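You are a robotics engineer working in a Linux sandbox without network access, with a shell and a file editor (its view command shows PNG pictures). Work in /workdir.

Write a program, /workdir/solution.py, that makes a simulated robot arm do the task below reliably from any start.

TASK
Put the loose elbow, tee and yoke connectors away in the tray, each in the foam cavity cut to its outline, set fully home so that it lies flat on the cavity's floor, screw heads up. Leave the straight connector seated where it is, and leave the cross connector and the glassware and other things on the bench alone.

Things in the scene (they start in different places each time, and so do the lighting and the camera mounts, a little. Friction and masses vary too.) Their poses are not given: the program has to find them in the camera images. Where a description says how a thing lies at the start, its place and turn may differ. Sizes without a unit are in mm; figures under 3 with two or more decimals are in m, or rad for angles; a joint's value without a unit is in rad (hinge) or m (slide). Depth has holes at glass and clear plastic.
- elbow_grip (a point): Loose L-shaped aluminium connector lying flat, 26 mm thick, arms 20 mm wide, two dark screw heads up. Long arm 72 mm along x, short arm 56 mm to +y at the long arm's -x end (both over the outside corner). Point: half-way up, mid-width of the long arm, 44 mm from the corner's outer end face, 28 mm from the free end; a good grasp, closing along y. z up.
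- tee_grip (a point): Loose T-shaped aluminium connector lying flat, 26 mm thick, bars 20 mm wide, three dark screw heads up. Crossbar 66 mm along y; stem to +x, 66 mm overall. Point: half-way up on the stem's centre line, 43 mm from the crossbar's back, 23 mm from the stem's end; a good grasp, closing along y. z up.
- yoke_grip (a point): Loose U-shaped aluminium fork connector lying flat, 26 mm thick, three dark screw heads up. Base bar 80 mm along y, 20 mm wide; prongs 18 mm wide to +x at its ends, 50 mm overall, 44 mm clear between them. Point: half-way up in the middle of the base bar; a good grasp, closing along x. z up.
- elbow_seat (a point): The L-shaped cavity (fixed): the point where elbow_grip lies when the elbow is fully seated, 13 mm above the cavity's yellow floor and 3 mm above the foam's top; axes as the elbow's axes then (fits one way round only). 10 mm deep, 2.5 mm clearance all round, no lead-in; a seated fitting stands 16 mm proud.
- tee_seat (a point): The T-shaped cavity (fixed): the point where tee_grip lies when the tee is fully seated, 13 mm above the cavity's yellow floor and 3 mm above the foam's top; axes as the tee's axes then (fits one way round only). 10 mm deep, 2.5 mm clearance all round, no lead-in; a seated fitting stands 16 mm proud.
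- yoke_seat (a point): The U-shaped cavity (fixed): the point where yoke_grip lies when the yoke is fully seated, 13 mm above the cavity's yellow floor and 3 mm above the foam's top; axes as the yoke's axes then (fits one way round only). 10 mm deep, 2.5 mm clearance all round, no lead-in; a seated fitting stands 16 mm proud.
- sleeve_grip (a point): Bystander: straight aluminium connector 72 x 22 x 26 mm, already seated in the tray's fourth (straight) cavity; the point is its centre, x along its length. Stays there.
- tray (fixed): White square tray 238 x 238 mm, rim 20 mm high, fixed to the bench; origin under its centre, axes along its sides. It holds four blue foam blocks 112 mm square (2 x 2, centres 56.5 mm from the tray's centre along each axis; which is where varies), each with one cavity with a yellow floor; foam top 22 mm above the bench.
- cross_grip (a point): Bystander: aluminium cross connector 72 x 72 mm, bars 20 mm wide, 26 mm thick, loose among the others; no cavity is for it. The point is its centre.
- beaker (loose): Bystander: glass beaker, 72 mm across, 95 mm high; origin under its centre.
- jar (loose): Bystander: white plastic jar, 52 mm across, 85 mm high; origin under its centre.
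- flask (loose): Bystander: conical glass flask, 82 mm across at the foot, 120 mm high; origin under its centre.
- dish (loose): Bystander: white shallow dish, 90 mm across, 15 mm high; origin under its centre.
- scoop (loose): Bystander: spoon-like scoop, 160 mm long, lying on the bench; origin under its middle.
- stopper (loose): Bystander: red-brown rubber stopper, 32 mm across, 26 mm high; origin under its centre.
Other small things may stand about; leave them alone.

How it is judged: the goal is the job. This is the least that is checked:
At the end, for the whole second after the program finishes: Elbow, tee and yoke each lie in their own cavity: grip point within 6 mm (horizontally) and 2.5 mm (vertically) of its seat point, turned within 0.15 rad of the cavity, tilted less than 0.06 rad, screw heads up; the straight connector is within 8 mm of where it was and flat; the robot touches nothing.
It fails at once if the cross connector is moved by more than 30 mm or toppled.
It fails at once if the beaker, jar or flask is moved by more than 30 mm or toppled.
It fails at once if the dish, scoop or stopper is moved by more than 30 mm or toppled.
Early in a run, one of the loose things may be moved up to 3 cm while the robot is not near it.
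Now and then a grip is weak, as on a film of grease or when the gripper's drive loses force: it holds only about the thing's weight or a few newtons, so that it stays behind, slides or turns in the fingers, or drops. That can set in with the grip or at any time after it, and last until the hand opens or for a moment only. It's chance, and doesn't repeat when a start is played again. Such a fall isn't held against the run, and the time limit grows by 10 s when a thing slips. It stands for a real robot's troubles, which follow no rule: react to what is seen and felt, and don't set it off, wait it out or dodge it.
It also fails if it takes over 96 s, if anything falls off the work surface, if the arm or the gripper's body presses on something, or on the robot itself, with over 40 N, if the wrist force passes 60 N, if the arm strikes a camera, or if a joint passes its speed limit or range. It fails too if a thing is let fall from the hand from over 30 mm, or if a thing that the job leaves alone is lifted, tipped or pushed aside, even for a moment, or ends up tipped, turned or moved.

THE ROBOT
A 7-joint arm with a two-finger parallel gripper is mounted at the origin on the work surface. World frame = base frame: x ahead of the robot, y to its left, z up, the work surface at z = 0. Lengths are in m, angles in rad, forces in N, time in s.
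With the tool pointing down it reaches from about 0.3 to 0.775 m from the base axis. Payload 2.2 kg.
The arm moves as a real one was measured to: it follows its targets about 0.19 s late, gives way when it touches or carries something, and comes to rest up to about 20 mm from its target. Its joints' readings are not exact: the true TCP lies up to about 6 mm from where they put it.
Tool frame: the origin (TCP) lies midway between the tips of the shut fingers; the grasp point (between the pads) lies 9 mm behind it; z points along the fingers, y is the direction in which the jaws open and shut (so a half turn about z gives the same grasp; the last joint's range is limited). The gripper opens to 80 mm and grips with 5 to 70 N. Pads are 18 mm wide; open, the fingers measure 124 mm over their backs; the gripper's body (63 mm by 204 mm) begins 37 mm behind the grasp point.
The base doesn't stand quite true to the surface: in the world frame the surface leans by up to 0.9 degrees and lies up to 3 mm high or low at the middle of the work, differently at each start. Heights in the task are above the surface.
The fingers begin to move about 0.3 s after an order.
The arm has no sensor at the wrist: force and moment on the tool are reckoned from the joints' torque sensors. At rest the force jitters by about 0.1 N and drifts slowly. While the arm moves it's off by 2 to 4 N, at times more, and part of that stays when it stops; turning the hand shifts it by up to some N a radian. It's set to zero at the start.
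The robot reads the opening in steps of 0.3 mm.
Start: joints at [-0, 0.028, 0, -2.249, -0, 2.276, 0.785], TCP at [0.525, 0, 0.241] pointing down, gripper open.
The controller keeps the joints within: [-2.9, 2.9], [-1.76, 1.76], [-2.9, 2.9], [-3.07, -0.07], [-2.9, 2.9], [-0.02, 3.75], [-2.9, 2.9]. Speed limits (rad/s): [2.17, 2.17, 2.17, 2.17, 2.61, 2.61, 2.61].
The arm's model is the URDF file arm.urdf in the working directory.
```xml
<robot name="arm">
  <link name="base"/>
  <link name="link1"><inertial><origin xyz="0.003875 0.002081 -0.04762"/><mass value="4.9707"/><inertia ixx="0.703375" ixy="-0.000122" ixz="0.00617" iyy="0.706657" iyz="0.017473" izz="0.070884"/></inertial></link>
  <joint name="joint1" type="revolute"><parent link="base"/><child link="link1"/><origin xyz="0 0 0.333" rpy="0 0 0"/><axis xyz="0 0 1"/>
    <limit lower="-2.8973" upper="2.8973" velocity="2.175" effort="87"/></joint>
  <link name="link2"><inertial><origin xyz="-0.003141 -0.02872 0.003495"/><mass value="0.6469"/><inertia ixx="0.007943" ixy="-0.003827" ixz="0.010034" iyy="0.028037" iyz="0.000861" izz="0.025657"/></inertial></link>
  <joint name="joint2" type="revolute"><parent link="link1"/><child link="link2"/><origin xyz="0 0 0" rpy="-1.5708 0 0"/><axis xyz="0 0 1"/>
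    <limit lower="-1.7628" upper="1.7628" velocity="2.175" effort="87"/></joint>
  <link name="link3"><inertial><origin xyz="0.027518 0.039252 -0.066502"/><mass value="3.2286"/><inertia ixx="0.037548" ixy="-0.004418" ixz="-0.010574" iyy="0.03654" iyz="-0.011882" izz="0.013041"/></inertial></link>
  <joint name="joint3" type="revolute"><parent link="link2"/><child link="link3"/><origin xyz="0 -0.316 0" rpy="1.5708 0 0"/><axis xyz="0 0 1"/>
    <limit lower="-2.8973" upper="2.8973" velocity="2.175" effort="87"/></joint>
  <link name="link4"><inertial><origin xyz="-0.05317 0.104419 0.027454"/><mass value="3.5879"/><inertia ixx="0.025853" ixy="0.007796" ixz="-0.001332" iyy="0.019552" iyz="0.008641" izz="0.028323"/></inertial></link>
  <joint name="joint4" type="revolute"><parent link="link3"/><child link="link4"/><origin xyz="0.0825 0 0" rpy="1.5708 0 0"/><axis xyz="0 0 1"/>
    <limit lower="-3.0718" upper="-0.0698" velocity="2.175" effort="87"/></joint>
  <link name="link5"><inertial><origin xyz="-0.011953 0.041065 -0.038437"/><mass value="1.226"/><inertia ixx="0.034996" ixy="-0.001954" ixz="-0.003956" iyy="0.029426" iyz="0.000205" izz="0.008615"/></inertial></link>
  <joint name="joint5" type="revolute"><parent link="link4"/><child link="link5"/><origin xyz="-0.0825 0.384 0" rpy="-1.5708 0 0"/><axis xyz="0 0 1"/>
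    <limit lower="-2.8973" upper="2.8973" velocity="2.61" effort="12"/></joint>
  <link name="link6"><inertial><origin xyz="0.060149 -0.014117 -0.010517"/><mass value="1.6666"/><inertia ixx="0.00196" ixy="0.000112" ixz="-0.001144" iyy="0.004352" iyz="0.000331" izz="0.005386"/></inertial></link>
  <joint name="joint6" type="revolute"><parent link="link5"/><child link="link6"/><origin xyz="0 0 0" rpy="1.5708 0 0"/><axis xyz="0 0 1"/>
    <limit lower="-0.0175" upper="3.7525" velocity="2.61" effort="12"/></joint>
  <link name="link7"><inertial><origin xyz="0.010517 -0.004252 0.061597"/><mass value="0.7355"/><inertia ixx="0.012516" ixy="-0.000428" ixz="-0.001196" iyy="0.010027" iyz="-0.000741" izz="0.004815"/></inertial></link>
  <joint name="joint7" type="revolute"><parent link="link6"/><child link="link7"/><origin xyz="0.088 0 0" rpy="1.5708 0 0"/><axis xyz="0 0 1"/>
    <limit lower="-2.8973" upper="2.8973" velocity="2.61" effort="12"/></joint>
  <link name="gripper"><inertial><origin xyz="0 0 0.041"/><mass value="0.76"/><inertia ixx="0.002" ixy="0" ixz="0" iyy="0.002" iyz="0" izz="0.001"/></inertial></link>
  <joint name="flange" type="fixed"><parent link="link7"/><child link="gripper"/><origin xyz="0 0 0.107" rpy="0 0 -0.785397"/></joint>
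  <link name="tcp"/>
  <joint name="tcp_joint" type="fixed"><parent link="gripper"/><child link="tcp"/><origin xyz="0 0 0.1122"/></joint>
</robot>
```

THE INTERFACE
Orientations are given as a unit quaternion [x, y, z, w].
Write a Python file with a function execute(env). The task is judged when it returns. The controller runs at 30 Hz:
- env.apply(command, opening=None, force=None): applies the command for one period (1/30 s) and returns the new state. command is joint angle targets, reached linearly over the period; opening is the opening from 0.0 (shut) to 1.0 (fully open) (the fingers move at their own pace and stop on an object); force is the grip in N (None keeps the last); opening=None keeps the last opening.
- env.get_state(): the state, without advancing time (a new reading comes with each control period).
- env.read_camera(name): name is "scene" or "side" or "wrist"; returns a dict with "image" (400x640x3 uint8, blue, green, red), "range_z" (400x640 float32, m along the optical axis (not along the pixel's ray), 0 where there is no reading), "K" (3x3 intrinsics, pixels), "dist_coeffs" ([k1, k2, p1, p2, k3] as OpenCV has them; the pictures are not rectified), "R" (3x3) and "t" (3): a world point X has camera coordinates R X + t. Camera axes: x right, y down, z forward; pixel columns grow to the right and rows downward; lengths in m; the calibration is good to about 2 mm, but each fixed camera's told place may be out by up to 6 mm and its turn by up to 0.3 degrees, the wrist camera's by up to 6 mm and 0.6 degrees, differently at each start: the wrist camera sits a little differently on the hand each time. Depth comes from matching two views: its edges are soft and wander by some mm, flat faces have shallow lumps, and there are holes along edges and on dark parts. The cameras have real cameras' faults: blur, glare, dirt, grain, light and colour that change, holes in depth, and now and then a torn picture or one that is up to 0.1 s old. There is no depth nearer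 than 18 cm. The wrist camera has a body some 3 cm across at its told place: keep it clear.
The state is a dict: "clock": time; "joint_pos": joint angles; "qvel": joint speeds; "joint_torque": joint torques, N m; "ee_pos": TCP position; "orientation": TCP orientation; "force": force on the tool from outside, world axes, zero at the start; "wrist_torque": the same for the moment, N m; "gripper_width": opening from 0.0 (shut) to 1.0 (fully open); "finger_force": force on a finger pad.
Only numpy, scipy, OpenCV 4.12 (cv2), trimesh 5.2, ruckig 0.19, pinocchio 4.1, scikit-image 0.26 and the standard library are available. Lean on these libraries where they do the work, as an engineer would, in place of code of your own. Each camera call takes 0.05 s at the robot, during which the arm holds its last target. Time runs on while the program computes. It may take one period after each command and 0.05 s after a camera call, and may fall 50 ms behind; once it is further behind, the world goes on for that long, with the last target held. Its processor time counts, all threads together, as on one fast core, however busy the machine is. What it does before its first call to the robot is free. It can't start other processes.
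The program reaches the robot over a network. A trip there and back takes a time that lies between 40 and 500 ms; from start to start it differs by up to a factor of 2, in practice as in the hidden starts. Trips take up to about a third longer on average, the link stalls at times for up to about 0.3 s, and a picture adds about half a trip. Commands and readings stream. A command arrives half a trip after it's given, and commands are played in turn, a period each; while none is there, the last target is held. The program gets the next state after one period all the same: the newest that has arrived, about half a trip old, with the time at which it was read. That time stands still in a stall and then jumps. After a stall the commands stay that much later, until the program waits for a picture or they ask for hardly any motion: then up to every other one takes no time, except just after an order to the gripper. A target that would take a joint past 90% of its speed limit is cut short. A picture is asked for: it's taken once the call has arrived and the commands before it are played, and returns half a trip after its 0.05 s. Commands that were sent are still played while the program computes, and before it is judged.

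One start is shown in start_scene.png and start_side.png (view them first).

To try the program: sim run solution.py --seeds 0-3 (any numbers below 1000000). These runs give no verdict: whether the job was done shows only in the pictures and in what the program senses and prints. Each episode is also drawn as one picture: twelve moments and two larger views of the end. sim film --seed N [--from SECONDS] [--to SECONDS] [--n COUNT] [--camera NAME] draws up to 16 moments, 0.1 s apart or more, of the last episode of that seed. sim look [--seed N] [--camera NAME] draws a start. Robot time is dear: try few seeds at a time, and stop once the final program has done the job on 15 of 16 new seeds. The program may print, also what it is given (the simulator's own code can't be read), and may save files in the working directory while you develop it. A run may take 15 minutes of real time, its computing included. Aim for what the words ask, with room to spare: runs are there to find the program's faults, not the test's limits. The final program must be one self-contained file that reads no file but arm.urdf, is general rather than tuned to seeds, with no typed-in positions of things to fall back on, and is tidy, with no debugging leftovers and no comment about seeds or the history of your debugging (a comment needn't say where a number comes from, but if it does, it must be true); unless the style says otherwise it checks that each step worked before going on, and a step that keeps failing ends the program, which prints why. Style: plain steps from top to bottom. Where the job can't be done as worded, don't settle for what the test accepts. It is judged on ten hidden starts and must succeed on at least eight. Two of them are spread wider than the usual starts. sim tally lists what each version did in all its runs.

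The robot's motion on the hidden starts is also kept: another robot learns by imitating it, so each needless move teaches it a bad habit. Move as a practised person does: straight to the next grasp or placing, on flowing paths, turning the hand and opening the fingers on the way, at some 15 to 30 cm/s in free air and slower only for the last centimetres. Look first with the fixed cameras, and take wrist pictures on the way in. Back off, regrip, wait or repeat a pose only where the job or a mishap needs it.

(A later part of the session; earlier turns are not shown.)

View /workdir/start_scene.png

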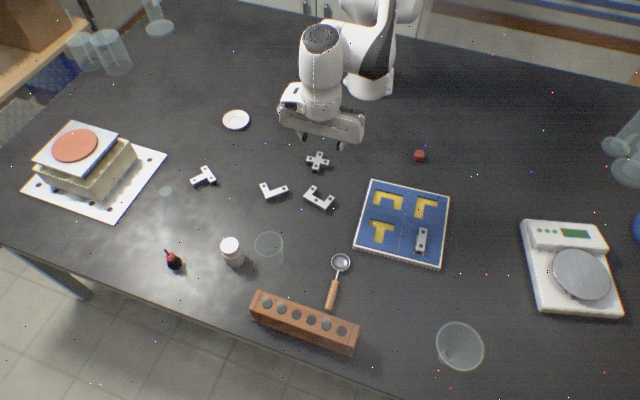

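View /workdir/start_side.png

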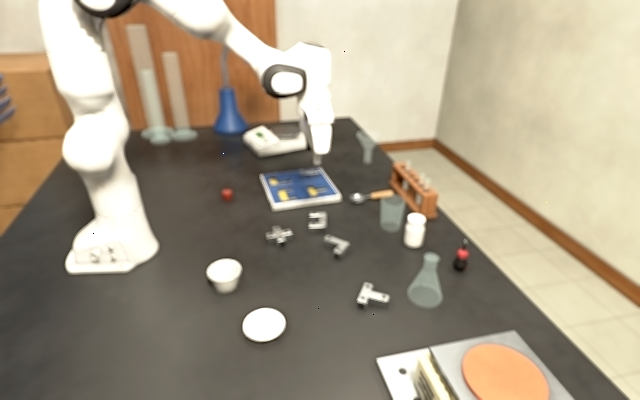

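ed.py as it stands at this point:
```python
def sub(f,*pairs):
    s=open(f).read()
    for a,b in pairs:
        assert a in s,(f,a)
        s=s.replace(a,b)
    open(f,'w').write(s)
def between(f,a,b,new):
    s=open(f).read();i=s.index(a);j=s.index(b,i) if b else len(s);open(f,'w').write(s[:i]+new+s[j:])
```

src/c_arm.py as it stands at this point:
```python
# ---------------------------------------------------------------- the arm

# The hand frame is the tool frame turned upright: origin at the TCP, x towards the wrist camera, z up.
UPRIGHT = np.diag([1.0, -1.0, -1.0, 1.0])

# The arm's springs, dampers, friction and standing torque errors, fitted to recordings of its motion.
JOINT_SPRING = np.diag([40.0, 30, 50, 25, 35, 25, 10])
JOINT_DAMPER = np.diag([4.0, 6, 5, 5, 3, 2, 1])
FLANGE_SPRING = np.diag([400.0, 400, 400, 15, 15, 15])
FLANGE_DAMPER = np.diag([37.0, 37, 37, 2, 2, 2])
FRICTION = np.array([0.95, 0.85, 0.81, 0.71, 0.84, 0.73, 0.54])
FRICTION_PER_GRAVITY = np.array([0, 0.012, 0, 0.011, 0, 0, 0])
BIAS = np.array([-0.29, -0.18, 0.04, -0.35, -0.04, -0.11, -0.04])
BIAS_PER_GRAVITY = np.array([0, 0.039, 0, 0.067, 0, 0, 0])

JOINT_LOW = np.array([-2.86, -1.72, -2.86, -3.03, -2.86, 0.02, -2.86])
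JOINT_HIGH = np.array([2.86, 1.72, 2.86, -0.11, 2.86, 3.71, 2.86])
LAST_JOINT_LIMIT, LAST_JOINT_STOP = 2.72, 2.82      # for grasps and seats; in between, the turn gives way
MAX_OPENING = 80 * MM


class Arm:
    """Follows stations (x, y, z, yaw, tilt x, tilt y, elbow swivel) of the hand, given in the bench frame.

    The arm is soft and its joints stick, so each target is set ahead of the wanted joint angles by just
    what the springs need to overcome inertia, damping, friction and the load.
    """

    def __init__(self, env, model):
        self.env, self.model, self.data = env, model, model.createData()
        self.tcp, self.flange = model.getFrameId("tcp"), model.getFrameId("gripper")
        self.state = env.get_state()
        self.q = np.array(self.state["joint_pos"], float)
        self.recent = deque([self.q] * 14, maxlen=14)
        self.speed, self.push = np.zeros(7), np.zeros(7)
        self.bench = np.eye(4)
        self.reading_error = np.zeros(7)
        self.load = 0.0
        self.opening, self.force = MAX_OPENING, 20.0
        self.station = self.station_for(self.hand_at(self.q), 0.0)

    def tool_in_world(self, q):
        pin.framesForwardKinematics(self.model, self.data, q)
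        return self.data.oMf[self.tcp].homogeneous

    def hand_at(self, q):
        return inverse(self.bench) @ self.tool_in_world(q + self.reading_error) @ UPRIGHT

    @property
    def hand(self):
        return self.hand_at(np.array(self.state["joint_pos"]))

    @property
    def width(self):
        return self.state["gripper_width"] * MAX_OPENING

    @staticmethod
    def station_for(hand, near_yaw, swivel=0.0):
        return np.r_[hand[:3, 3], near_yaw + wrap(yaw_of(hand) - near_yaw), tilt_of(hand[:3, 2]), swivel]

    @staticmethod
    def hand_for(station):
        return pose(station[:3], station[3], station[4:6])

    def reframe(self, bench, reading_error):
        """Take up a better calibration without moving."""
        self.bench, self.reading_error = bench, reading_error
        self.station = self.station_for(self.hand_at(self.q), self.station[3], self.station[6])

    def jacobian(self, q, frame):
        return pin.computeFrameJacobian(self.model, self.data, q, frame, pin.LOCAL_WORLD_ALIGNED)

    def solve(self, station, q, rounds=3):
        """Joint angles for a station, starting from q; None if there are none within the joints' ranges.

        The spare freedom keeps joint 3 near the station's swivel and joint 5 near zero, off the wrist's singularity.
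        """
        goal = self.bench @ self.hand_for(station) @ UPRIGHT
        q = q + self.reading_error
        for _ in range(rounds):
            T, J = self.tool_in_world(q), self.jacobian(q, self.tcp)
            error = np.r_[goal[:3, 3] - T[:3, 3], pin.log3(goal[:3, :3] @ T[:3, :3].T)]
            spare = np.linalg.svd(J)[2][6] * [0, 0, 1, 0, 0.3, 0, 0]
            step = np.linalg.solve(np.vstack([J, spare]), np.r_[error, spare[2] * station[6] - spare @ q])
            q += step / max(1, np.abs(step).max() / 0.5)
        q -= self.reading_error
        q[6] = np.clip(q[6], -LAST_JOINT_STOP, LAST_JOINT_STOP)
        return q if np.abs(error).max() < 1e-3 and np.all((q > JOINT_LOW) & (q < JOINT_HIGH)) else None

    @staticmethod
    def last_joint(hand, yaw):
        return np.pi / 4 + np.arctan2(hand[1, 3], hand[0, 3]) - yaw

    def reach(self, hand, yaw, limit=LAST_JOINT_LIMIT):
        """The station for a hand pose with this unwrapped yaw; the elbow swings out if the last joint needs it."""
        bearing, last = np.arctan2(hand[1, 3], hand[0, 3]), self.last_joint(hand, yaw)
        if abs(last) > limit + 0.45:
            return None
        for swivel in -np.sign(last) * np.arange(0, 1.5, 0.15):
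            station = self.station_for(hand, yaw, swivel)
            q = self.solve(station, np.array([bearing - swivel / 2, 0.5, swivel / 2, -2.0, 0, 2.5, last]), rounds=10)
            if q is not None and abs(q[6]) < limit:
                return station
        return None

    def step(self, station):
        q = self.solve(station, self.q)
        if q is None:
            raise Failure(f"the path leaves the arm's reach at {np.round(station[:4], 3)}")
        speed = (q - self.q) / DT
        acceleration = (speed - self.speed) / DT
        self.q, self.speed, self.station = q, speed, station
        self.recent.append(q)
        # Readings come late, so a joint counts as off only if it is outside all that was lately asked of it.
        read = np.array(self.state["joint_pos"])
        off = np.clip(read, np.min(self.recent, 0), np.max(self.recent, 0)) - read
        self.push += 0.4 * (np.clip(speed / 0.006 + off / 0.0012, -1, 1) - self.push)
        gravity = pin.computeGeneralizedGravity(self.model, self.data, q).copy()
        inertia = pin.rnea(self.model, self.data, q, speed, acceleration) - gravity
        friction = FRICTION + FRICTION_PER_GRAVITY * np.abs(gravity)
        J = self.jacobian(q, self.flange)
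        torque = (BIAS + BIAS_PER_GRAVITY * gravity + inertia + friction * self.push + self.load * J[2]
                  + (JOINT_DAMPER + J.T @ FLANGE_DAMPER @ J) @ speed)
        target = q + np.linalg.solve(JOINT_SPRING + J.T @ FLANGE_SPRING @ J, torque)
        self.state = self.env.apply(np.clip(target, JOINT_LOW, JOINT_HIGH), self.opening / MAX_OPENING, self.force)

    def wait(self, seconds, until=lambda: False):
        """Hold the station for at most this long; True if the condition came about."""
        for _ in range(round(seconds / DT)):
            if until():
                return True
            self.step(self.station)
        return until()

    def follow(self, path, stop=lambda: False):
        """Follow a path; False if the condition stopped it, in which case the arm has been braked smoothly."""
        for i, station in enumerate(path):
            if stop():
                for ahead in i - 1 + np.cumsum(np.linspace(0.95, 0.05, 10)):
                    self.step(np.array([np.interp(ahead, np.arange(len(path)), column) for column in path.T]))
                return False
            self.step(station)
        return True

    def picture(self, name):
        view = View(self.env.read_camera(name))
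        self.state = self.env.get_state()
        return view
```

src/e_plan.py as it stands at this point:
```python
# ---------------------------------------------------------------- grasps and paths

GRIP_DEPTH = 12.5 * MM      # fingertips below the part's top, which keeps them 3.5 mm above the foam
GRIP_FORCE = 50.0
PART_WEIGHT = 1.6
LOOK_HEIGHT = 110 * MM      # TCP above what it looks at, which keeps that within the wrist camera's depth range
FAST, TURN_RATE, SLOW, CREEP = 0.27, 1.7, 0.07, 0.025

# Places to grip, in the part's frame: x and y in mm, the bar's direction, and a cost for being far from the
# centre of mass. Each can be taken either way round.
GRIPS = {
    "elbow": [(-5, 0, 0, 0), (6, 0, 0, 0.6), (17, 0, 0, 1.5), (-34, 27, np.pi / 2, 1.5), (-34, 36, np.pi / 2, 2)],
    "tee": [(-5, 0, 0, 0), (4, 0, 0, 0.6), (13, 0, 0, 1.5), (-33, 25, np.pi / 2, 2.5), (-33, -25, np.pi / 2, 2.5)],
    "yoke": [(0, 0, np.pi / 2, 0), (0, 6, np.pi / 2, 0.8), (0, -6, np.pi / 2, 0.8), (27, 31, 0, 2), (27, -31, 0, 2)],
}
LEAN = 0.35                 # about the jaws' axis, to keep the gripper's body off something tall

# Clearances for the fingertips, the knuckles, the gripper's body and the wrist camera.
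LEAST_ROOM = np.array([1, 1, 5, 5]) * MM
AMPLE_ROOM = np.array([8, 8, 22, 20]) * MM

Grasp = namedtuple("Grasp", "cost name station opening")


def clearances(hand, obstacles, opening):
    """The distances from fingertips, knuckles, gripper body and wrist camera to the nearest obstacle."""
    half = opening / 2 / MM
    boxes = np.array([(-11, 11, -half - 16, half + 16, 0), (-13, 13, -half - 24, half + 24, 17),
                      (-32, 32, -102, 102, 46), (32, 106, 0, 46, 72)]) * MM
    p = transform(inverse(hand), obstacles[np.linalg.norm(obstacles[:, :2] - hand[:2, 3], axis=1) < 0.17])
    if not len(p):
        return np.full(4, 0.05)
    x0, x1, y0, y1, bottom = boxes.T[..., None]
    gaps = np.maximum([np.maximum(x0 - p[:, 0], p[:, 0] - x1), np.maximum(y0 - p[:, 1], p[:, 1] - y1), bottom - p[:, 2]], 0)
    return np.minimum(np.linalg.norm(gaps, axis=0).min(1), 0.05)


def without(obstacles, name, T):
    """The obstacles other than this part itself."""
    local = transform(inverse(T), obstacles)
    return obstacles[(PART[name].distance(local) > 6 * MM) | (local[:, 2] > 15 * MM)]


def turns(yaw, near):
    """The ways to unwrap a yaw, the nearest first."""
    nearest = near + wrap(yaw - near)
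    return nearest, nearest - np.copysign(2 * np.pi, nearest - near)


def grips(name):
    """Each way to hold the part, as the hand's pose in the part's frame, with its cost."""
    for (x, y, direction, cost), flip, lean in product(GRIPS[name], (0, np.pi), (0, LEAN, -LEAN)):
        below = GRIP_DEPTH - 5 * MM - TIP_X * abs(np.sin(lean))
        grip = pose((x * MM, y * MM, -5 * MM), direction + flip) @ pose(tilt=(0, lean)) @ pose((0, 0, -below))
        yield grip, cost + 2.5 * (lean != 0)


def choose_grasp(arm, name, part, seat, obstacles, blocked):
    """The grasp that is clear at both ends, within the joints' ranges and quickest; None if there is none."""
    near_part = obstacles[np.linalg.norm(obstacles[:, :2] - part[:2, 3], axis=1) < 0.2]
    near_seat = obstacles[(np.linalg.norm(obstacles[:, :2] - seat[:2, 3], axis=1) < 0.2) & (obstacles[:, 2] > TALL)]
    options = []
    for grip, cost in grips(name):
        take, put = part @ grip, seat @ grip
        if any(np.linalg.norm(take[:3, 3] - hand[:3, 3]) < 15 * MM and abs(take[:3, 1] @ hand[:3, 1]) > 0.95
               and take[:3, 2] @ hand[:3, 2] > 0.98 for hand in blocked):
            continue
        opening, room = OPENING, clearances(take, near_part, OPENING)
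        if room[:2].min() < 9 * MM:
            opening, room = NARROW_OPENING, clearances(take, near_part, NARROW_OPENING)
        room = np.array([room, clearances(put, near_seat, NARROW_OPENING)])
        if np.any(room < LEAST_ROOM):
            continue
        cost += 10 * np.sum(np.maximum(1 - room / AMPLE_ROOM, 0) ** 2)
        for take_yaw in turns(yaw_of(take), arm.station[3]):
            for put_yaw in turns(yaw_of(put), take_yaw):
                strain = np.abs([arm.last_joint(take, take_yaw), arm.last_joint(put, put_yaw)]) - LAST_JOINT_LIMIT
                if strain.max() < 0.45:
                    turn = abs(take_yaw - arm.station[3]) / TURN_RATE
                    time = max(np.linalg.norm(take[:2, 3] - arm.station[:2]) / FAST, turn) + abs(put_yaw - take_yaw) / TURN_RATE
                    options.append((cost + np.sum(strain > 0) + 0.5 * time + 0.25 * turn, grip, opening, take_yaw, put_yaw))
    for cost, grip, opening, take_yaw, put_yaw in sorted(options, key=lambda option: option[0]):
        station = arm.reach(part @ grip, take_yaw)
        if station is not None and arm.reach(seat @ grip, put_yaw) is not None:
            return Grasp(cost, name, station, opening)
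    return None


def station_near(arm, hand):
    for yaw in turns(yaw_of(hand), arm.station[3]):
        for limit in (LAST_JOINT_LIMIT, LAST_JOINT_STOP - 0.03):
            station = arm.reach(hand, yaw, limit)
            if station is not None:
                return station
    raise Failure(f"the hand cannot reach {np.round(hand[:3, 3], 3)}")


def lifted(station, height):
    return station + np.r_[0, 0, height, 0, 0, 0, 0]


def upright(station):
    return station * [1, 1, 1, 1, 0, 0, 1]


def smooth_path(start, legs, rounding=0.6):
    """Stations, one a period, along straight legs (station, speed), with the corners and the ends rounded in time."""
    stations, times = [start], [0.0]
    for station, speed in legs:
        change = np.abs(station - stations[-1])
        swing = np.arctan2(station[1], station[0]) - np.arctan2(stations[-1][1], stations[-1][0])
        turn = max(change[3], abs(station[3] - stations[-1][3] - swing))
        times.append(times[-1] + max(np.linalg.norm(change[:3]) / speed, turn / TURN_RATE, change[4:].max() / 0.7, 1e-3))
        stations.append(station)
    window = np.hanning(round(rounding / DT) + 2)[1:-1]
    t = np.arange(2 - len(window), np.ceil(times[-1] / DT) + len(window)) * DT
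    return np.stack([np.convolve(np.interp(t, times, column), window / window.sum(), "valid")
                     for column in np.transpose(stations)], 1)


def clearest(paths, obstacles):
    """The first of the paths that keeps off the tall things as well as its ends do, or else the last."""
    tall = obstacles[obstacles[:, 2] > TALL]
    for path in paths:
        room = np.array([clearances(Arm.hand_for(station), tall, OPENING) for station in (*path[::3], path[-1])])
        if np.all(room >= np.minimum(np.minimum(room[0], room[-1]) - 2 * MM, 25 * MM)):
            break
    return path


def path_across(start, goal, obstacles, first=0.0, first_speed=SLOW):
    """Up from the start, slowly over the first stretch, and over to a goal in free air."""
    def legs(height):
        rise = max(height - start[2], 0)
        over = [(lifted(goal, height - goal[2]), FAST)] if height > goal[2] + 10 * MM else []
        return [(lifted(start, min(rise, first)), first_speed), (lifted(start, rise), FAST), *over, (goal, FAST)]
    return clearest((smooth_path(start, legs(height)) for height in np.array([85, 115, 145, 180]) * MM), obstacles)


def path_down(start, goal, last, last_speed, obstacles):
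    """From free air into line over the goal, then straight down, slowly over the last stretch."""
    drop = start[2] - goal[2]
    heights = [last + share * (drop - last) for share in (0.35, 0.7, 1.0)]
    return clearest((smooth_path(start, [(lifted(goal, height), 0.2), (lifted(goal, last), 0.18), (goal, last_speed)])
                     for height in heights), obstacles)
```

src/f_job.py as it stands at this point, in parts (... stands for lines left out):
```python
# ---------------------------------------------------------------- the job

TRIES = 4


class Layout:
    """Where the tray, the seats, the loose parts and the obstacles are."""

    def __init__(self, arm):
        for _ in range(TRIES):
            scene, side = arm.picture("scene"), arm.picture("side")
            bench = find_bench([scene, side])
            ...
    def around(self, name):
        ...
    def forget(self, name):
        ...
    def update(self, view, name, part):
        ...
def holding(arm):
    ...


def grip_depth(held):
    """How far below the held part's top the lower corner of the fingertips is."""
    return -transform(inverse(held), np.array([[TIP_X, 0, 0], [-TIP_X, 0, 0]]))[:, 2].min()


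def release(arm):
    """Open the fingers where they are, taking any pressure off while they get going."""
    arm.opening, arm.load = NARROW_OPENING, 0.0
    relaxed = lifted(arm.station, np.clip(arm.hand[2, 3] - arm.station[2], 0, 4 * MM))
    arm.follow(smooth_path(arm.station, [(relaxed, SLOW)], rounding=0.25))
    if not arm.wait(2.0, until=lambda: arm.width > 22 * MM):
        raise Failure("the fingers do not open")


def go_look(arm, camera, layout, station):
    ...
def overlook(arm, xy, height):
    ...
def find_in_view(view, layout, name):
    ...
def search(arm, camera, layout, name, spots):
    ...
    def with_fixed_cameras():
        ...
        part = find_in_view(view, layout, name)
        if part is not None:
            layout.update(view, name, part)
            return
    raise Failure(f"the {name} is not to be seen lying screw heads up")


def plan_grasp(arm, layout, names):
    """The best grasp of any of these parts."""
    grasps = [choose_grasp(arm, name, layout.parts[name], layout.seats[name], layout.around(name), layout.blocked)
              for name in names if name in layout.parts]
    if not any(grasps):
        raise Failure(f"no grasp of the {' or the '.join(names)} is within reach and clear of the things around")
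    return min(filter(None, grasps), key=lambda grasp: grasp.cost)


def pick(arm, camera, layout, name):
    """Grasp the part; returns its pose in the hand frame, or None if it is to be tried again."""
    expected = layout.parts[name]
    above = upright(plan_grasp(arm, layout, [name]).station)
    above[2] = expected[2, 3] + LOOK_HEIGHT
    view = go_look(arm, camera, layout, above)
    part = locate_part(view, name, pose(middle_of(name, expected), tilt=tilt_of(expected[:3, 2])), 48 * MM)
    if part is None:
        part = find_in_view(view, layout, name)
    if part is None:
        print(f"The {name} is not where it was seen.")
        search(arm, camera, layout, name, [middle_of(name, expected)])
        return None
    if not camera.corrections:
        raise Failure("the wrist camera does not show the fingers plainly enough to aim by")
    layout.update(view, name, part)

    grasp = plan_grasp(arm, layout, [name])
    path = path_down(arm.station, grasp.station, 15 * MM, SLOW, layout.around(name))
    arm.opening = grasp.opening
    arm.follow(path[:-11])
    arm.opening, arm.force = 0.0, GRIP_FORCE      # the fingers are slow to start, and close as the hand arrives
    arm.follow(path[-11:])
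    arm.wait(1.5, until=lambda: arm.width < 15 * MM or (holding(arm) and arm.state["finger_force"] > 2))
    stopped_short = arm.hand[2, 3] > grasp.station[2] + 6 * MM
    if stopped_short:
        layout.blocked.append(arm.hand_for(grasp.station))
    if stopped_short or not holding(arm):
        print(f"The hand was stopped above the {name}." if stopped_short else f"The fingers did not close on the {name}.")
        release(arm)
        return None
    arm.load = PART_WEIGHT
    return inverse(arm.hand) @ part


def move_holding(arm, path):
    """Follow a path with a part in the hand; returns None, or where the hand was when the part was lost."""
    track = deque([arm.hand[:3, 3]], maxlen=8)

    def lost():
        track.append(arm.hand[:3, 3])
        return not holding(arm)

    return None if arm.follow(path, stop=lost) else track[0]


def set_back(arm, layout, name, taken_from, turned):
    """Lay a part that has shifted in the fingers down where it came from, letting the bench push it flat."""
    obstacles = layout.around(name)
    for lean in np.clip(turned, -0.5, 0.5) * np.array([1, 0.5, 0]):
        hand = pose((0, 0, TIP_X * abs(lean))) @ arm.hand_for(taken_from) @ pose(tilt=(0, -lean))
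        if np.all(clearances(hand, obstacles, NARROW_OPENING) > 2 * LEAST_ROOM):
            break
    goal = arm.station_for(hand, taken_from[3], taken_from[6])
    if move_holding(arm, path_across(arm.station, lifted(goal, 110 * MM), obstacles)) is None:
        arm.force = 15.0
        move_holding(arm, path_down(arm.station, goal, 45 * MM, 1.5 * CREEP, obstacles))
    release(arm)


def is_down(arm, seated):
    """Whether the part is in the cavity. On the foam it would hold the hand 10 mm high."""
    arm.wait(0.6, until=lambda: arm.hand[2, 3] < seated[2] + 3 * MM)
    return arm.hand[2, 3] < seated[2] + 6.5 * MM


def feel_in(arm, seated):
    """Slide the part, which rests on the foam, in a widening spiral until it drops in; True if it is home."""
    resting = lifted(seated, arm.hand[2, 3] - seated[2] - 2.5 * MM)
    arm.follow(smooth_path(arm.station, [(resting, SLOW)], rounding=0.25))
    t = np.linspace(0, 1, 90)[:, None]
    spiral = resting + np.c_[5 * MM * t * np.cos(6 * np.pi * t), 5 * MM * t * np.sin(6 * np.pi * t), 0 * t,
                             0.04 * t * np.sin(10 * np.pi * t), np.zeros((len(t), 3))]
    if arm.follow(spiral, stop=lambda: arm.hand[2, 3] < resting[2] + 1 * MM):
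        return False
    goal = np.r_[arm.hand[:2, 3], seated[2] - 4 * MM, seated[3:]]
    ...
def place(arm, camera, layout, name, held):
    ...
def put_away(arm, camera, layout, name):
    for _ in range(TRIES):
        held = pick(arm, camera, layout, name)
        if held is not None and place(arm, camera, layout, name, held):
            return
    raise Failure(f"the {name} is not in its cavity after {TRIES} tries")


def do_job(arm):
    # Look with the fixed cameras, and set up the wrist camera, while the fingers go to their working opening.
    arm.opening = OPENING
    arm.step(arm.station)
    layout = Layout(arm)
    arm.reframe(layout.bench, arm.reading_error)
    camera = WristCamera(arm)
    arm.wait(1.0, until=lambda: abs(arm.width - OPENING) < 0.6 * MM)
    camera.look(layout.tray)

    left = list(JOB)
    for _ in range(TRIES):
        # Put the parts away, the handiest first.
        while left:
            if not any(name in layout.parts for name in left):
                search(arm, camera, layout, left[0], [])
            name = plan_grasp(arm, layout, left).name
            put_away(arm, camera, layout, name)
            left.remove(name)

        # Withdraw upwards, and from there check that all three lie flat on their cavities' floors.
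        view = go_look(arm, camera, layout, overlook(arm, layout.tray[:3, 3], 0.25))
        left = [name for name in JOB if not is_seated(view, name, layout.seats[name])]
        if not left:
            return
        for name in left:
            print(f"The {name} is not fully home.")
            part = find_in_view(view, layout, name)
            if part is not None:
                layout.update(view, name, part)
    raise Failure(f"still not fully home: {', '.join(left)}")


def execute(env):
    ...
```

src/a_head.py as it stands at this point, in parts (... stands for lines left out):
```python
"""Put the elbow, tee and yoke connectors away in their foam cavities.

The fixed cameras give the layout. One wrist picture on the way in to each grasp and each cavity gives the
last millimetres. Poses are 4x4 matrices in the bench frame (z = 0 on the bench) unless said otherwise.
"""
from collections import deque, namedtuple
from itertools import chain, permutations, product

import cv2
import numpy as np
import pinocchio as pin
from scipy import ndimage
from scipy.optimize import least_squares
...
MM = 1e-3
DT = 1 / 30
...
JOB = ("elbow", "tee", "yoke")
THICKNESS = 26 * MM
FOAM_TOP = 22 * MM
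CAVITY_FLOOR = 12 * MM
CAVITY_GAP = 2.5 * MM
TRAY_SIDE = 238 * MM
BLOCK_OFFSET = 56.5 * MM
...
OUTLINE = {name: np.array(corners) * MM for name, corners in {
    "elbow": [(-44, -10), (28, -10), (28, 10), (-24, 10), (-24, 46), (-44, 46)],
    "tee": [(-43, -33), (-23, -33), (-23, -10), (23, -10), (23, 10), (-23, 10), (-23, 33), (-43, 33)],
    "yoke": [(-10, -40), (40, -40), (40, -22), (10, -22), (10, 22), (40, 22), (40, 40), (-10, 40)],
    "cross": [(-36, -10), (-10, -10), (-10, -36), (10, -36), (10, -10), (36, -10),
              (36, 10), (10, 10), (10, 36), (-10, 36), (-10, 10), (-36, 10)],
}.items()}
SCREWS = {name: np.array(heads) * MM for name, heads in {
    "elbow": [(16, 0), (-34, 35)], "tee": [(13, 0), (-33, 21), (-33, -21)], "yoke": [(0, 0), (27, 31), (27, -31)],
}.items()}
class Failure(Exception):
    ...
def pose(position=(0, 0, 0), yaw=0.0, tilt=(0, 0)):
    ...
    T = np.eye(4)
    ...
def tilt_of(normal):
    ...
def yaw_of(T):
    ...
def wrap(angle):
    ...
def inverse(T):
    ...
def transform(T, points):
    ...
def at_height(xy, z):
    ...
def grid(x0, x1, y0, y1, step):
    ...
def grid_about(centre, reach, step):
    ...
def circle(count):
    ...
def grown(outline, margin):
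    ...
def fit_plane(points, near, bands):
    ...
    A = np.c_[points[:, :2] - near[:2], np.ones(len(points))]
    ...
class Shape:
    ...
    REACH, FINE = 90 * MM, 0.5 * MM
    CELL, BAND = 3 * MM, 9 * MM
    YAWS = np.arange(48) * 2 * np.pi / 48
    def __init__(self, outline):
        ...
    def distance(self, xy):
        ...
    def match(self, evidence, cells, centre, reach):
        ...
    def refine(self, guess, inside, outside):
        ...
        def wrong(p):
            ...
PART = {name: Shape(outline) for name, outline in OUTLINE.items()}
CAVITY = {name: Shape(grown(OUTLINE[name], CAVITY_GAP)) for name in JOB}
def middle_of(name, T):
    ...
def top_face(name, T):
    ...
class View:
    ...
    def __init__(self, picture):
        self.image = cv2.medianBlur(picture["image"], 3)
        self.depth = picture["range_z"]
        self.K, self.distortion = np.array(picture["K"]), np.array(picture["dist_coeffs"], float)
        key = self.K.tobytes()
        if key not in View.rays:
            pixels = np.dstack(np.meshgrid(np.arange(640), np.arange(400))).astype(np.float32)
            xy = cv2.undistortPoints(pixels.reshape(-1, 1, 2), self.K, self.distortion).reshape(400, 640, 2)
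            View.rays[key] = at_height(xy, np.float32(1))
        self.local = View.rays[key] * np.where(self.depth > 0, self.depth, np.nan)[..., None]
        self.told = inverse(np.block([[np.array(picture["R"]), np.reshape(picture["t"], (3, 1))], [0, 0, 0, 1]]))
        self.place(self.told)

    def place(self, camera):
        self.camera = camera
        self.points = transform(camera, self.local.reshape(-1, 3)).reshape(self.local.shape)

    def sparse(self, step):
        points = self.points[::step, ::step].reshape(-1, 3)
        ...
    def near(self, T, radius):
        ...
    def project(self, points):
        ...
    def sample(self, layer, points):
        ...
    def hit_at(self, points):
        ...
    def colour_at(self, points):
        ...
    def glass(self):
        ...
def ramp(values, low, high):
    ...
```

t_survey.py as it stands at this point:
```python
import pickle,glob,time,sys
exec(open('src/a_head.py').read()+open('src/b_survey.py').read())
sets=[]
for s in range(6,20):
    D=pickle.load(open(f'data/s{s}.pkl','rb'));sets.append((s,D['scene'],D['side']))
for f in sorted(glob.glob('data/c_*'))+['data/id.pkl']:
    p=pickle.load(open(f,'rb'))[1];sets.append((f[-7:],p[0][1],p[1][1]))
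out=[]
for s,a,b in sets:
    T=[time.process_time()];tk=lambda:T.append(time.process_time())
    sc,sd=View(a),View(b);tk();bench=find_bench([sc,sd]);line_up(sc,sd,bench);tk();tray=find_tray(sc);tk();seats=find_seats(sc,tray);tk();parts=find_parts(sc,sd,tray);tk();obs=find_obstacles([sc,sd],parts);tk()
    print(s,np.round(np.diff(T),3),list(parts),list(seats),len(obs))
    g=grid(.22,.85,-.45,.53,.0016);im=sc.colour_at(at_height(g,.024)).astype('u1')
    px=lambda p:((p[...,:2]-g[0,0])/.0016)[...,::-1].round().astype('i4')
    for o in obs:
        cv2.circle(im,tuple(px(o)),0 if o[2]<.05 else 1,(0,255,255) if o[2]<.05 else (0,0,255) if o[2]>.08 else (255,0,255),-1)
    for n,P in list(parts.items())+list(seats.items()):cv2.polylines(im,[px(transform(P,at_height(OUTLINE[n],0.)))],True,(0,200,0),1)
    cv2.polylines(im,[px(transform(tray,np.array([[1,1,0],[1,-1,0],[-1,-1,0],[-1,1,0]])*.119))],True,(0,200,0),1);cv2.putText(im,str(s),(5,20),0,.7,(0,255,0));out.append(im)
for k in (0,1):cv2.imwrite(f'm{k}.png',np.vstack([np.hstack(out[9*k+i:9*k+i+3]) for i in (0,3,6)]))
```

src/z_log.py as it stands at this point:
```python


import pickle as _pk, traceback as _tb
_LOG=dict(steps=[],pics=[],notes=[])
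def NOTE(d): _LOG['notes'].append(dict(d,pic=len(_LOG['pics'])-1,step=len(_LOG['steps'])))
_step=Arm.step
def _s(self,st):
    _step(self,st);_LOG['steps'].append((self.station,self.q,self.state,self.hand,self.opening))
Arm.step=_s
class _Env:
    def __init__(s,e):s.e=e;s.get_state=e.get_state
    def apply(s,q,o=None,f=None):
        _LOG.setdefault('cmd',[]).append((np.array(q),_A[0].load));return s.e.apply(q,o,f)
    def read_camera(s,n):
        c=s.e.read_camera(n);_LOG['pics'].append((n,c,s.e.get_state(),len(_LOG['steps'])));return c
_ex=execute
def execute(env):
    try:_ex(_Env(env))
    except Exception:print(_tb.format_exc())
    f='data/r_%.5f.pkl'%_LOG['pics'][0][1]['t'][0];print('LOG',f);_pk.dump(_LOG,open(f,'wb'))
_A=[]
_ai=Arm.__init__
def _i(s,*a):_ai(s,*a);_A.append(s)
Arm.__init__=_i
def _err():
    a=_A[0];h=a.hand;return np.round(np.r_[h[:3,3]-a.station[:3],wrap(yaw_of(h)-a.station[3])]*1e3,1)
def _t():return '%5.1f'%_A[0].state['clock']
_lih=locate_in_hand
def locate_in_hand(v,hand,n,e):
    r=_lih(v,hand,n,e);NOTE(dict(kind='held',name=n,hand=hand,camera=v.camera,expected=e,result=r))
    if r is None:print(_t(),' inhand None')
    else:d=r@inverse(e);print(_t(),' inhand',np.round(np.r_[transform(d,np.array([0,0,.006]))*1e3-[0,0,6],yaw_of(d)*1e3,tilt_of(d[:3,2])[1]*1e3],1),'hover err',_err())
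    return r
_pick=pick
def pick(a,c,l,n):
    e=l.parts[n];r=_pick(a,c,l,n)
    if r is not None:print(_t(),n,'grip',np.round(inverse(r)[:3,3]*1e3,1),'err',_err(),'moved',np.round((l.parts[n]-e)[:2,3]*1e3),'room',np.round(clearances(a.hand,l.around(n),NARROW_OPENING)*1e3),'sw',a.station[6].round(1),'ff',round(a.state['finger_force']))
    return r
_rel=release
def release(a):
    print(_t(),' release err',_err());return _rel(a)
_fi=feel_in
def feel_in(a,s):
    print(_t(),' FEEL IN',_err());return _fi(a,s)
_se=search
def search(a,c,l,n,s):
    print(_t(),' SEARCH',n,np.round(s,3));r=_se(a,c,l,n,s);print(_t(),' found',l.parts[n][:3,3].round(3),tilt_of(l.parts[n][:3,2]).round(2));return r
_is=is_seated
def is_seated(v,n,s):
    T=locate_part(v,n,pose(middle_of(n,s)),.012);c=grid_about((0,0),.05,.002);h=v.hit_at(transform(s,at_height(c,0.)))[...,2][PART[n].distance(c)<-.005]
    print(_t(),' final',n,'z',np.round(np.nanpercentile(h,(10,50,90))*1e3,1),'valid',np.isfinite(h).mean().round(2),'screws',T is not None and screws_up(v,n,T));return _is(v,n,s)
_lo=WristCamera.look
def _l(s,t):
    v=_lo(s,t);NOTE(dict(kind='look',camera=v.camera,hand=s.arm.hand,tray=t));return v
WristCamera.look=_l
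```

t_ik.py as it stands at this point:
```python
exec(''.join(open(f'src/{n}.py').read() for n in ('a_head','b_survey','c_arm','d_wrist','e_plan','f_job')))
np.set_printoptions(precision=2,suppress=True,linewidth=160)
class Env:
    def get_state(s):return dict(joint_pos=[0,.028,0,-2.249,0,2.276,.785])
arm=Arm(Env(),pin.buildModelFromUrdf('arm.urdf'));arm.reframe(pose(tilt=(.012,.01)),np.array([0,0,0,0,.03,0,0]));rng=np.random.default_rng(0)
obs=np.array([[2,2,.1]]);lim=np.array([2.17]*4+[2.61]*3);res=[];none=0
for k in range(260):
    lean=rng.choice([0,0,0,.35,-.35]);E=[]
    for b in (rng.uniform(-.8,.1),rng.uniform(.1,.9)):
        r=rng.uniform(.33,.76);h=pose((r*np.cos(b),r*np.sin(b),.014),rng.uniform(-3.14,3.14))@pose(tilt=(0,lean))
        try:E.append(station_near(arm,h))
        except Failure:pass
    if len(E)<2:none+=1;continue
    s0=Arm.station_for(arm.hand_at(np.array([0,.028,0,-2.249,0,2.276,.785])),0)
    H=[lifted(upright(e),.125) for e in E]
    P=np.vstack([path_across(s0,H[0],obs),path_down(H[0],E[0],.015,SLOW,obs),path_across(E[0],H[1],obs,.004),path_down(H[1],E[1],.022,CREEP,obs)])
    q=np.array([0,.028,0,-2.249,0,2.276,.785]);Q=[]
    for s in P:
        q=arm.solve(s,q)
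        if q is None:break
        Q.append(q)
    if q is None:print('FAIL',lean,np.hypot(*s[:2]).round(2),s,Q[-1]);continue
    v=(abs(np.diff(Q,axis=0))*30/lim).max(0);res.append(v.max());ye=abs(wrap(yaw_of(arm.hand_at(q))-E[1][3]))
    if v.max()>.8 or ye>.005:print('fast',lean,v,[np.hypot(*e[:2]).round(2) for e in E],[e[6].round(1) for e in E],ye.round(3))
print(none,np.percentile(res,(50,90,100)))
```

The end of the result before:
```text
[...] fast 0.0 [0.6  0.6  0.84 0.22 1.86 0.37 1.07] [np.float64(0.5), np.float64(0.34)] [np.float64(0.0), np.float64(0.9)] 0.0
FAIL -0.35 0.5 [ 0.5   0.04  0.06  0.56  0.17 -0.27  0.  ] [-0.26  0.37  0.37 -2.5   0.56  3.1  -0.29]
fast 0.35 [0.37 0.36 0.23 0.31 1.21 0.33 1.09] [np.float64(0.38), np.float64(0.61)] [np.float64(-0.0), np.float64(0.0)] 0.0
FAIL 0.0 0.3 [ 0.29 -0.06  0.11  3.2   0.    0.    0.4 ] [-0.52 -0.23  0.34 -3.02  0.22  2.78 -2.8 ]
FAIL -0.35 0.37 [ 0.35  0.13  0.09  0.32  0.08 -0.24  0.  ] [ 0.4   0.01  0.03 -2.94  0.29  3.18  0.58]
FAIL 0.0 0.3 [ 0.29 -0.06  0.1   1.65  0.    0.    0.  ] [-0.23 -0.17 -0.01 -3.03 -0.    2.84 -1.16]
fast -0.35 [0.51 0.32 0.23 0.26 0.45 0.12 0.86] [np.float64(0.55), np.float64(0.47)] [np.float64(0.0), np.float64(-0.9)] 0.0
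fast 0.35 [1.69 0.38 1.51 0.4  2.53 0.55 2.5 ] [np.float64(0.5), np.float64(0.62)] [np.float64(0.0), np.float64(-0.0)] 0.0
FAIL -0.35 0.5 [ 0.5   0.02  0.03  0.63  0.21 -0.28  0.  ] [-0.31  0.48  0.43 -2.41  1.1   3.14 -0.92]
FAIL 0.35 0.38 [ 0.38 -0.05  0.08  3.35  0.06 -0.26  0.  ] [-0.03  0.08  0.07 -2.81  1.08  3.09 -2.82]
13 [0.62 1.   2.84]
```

```bash
cd /workdir; export OMP_NUM_THREADS=1 OPENBLAS_NUM_THREADS=1; python - <<'E'
from ed import *
between('src/c_arm.py','        q -= self.reading_error','    @staticmethod\n    def last_joint','''        return np.clip(q - self.reading_error, JOINT_LOW, JOINT_HIGH) if np.abs(error).max() < 1e-3 else None

''')
sub('src/c_arm.py',("starting from q; None if there are none within the joints' ranges.","starting from q and cut to the joints' ranges; None if it is out of reach."),
("-2.86, 0.02, -2.86]","-2.86, 0.02, -2.82]"),("2.86, 3.71, 2.86]","2.86, 3.71, 2.82]"),("LAST_JOINT_LIMIT, LAST_JOINT_STOP = 2.72, 2.82      # for grasps and seats; in between, the turn gives way","LAST_JOINT_LIMIT = 2.72      # for planning grasps and seats; the rest is kept for corrections"),
("np.clip(target, JOINT_LOW, JOINT_HIGH)","np.clip(target, JOINT_LOW - 0.03, JOINT_HIGH + 0.03)"),
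("""            if q is not None and abs(q[6]) < limit:
""","""            if q is None or q[3] <= JOINT_LOW[3]:
                return None
            near_singular = np.hypot(*station[4:6]) + swivel ** 2 > 0.2 and q[5] + 0.2 * abs(q[4]) > 2.95
            if abs(q[6]) < limit and not near_singular:
"""))
sub('src/e_plan.py',("LAST_JOINT_STOP - 0.03","JOINT_HIGH[6] - 0.02"),
("""    raise Failure(f"the hand cannot reach {np.round(hand[:3, 3], 3)}")""","""    return None"""),
('def station_near(arm, hand):\n','def station_near(arm, hand):\n    """The station for a hand pose that needs the least turning; None if it is out of reach."""\n'),
('"cost name station opening"','"cost name station opening goal"'),("Grasp(cost, name, station, opening)","Grasp(cost, name, station, opening, seat)"))
sub('src/e_plan.py',("def choose_grasp(arm, name, part, seat,","def choose_grasp(arm, name, part, goal,"),("near_seat = obstacles[(np.linalg.norm(obstacles[:, :2] - seat[:2, 3], axis=1) < 0.2) & (obstacles[:, 2] > TALL)]","near_goal = obstacles[(np.linalg.norm(obstacles[:, :2] - goal[:2, 3], axis=1) < 0.2) & (obstacles[:, 2] > TALL)]"),("near_seat","near_goal"),("seat @ grip","goal @ grip"),("opening, seat)","opening, goal)"),
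("def station_near",'''def free_spots(name, part, obstacles):
    """Poses near the part, flat on the bench, with room all round for the fingers; the nearest first."""
    for radius in np.array([50, 90, 130, 180]) * MM:
        for step in radius * circle(12):
            spot = pose((*(part[:2, 3] + step), THICKNESS), yaw_of(part))
            if 0.4 < np.linalg.norm(spot[:2, 3]) < 0.7 and PART[name].distance(transform(inverse(spot), obstacles)).min() > 32 * MM:
                yield spot


def station_near'''))
f='src/f_job.py'
between(f,'def plan_grasp','def pick','''def plan_grasp(arm, layout, names):
    """The best grasp of any of these parts that takes it to its seat or, failing that, to a free spot on the bench."""
    def choose(name, start, goal):
        return choose_grasp(arm, name, start, goal, layout.around(name), layout.blocked)

    names = [name for name in names if name in layout.parts]
    grasps = list(filter(None, (choose(name, layout.parts[name], layout.seats[name]) for name in names)))
    if grasps:
        return min(grasps, key=lambda grasp: grasp.cost)
    for name in names:
        for spot in islice(free_spots(name, layout.parts[name], layout.around(name)), 12):
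            onward = choose(name, spot, layout.seats[name])
            grasp = onward and onward.cost < 4 and choose(name, layout.parts[name], spot)
            if grasp:
                return grasp
    raise Failure(f"no grasp of the {' or the '.join(names)} is within reach and clear of the things around")


''')
between(f,'def move_holding',"def is_down",'''def move_holding(arm, path):
    """Follow a path with a part in the hand, and stop if it is lost."""
    track = deque([arm.hand[:3, 3]], maxlen=8)

    def lost():
        track.append(arm.hand[:3, 3])
        return not holding(arm)

    if not arm.follow(path, stop=lost):
        raise Slipped(track[0])


def set_down(arm, layout, name, spot, held):
    """Lay the held part on the bench. A light grip lets the bench push it flat if it hangs askew."""
    goal, obstacles = station_near(arm, spot @ inverse(held)), layout.around(name)
    if goal is None:
        raise Failure(f"the {name} cannot be set down")
    move_holding(arm, path_across(arm.station, lifted(goal, 110 * MM), obstacles, first=4 * MM))
    arm.force = 15.0
    move_holding(arm, path_down(arm.station, goal, 45 * MM, 1.5 * CREEP, obstacles))
    release(arm)
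    layout.forget(name)
    layout.parts[name] = spot


def allow_for_turn(arm, layout, name, held, turned):
    """The pose in the hand to set a part down by, which has turned in the fingers: as much of the turn as there is room for."""
    for turn in np.clip(turned, -0.5, 0.5) * np.array([1, 0.5]):
        leaning = pose(tilt=(0, turn)) @ pose((0, 0, -TIP_X * abs(turn))) @ held
        hand = layout.parts[name] @ inverse(leaning)
        if np.all(clearances(hand, layout.around(name), NARROW_OPENING) > 2 * LEAST_ROOM) and station_near(arm, hand) is not None:
            return leaning
    return held


''')
between(f,'def place(','def do_job','''def place(arm, camera, layout, name, taken):
    """Carry the part to its cavity and seat it; False if it had to be laid back where it came from."""
    held, turned, obstacles = taken, 0.0, layout.around(name)
    for _ in range(2):
        # Stop short of the cavity, where the camera sees it past the part.
        hand = layout.seats[name] @ inverse(held)
        above = station_near(arm, hand)
        if above is None:
            break
        short = transform(inverse(hand), middle_of(name, layout.seats[name]))[0] - 30 * MM
        above = np.r_[transform(hand, np.array([short, 0, 0]))[:2], FOAM_TOP + LOOK_HEIGHT + 10 * MM, upright(above)[3:]]
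        slowly = 14 * MM if over_tray(layout.tray, arm.station[:3]) else 4 * MM
        move_holding(arm, path_across(arm.station, above, obstacles, first=slowly))

        # Measure the cavity and the part in the hand from the same picture.
        for _ in range(2):
            view = camera.look(layout.tray)
            if not holding(arm):
                raise Slipped(arm.hand[:3, 3])
            seat, held = locate_seat(view, name, layout.seats[name]), locate_in_hand(view, arm.hand, name, held)
            if seat is not None and held is not None:
                break
            last_held, held = held, taken
        else:
            print(f"The {name}'s cavity is not clear to see." if seat is None else f"The {name} has shifted in the fingers.")
            break
        layout.seats[name], turned = seat, tilt_of((held @ inverse(taken))[:3, 2])[1]
        seated = station_near(arm, seat @ inverse(held))
        if seated is None or abs(turned) > 0.2 or not 4 * MM < grip_depth(held) < 15.5 * MM:
            print(f"The {name} cannot be seated as it now lies in the fingers.")
            break

        # Lower it in, press lightly, and let go once the hand's height shows that it is down.
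        move_holding(arm, path_down(arm.station, lifted(seated, -4 * MM), 22 * MM, CREEP, obstacles))
        if is_down(arm, seated) or feel_in(arm, seated):
            release(arm)
            layout.forget(name)
            return True
        print(f"The {name} does not go down into its cavity.")

    set_down(arm, layout, name, layout.parts[name], allow_for_turn(arm, layout, name, taken, turned))
    return False


def put_away(arm, camera, layout, name):
    for _ in range(TRIES + 1):
        grasp, held = pick(arm, camera, layout, name)
        if held is None:
            continue
        try:
            if grasp.goal is not layout.seats[name]:
                print(f"The {name} is hemmed in, so it is moved clear first.")
                set_down(arm, layout, name, grasp.goal, held)
            elif place(arm, camera, layout, name, held):
                return
        except Slipped as slip:
            print(f"The {name} has slipped out of the fingers.")
            arm.load = 0.0
            if np.linalg.norm(slip.where - grasp.station[:3]) > 20 * MM:
                search(arm, camera, layout, name, [slip.where, grasp.station])
    raise Failure(f"the {name} is not in its cavity after {TRIES + 1} tries")


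''')
sub(f,("            last_held, held = held, taken\n","            held = taken\n"),
("returns its pose in the hand frame, or None if it is to be tried again.","returns the grasp and the part's pose in the hand frame, or None for both if it is to be tried again."),
("        search(arm, camera, layout, name, [middle_of(name, expected)])\n        return None","        search(arm, camera, layout, name, [middle_of(name, expected)])\n        return None, None"),
("        release(arm)\n        return None\n","        release(arm)\n        return None, None\n"),("    return inverse(arm.hand) @ part","    return grasp, inverse(arm.hand) @ part"),
("class Layout:",'''class Slipped(Exception):
    """The part has left the fingers."""

    def __init__(self, where):
        self.where = where


class Layout:'''))
sub('src/a_head.py',("chain, permutations","chain, islice, permutations"))
sub('src/z_log.py',("r=_pick(a,c,l,n)","R=_pick(a,c,l,n);r=R[1]"),("round(a.state['finger_force']))\n    return r","round(a.state['finger_force']))\n    return R"))
sub('t_ik.py',("        try:E.append(station_near(arm,h))\n        except Failure:pass","        e=station_near(arm,h);E+=[] if e is None else [e]"),("uniform(.33,.76)","uniform(.37,.76)"),("range(260)","range(400)"))
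E
python t_ik.py | sed 's/np.float64//g'; python t_plan.py | tail -3
```

```text
fast 0.35 [0.2  0.41 0.21 0.42 1.47 0.3  1.27] [(0.73), (0.37)] [(0.0), (0.6)] 0.0
fast 0.35 [0.44 0.34 0.29 0.45 1.37 0.51 1.16] [(0.75), (0.43)] [(0.8), (0.9)] 0.0
fast 0.35 [0.58 0.53 0.53 0.43 2.57 0.57 2.05] [(0.37), (0.7)] [(0.9), (1.2)] 0.0
fast 0.35 [0.57 0.36 0.31 0.26 0.92 0.3  0.78] [(0.56), (0.4)] [(0.9), (-0.0)] 0.0
fast 0.35 [0.43 0.34 0.25 0.44 1.11 0.38 0.97] [(0.4), (0.71)] [(0.6), (0.0)] 0.0
fast 0.35 [0.34 0.28 0.25 0.19 0.81 0.24 0.71] [(0.55), (0.57)] [(0.8), (0.3)] 0.0
fast 0.35 [0.49 0.36 0.27 0.4  1.17 0.58 1.02] [(0.44), (0.7)] [(0.8), (1.2)] 0.0
fast -0.35 [0.22 0.24 0.11 0.34 0.47 0.17 0.82] [(0.5), (0.7)] [(0.0), (-0.0)] 0.0
fast -0.35 [0.4  0.88 0.5  0.31 1.08 0.29 0.95] [(0.61), (0.41)] [(0.0), (-1.3)] 0.0
fast 0.35 [0.13 0.32 0.22 0.27 0.9  0.3  0.73] [(0.45), (0.54)] [(-0.0), (1.0)] 0.0
fast -0.35 [0.7  1.12 0.6  0.26 1.48 0.16 0.5 ] [(0.4), (0.59)] [(-1.3), (-1.3)] 0.0
fast -0.35 [0.85 0.83 1.04 0.48 3.64 0.55 2.88] [(0.76), (0.39)] [(-0.0), (-1.0)] 0.0
FAIL 0.0 0.38 [0.37 0.09 0.09 4.01 0.   0.   1.35] [-1.13  0.04  1.33 -2.8  -0.11  2.8  -2.82]
fast -0.35 [0.34 0.37 0.32 0.25 1.02 0.28 0.83] [(0.53), (0.64)] [(-1.0), (0.0)] 0.0
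fast 0.35 [0.18 0.4  0.23 0.33 1.3  0.26 1.12] [(0.41), (0.63)] [(-0.8), (0.4)] 0.0
FAIL 0.0 0.37 [0.28 0.24 0.08 4.36 0.   0.   1.35] [-0.65  0.08  1.3  -2.8  -0.21  2.82 -2.75]
fast -0.35 [0.5  0.3  0.22 0.27 0.42 0.13 0.83] [(0.57), (0.5)] [(0.0), (-0.9)] 0.0
fast 0.35 [0.48 0.42 0.29 0.42 1.11 0.37 0.89] [(0.52), (0.64)] [(1.0), (-0.0)] 0.0
fast -0.35 [0.33 0.33 0.32 0.54 1.07 0.47 0.9 ] [(0.52), (0.75)] [(-0.9), (-0.0)] 0.0
fast 0.0 [0.48 0.63 0.58 0.49 1.19 0.16 0.69] [(0.73), (0.41)] [(0.0), (-1.2)] 0.0
fast -0.35 [0.4  0.57 0.66 0.28 2.38 0.41 1.87] [(0.4), (0.5)] [(-1.0), (-1.3)] 0.0
fast 0.35 [0.59 0.48 0.34 0.36 1.58 0.28 1.31] [(0.41), (0.65)] [(0.9), (-0.0)] 0.0
fast 0.0 [0.44 0.79 0.75 0.21 1.65 0.25 0.72] [(0.39), (0.48)] [(-1.2), (0.0)] 0.0
fast 0.35 [0.26 0.25 0.18 0.12 0.94 0.19 0.83] [(0.55), (0.5)] [(0.0), (-0.8)] 0.0
fast 0.35 [0.2  0.25 0.19 0.36 0.93 0.19 0.82] [(0.64), (0.48)] [(0.0), (0.8)] 0.0
fast 0.35 [0.15 0.37 0.36 0.23 1.61 0.3  1.35] [(0.41), (0.42)] [(0.2), (0.9)] 0.0
65 [0.59 0.7  3.64]
227.pkl | elbow c8.3 [-34.   28.5] l0.4 [48. 46. 15. 50.] 10ms | tee c1.0 [-5.  0.] l0.0 [40. 33. 33. 50.] 7ms | yoke c3.3 [ 27. -31.] l0.0 [50. 49. 35. 20.] 5ms
/id.pkl | elbow c1.2 [-5.  0.] l0.0 [50. 50. 50. 50.] 6ms | tee c0.6 [-5.  0.] l0.0 [50. 46. 34. 50.] 7ms | yoke c1.1 [0. 0.] l0.0 [50. 50. 47. 16.] 6ms
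641 1 [ 7.4 11.7 13.6 17. ]
```

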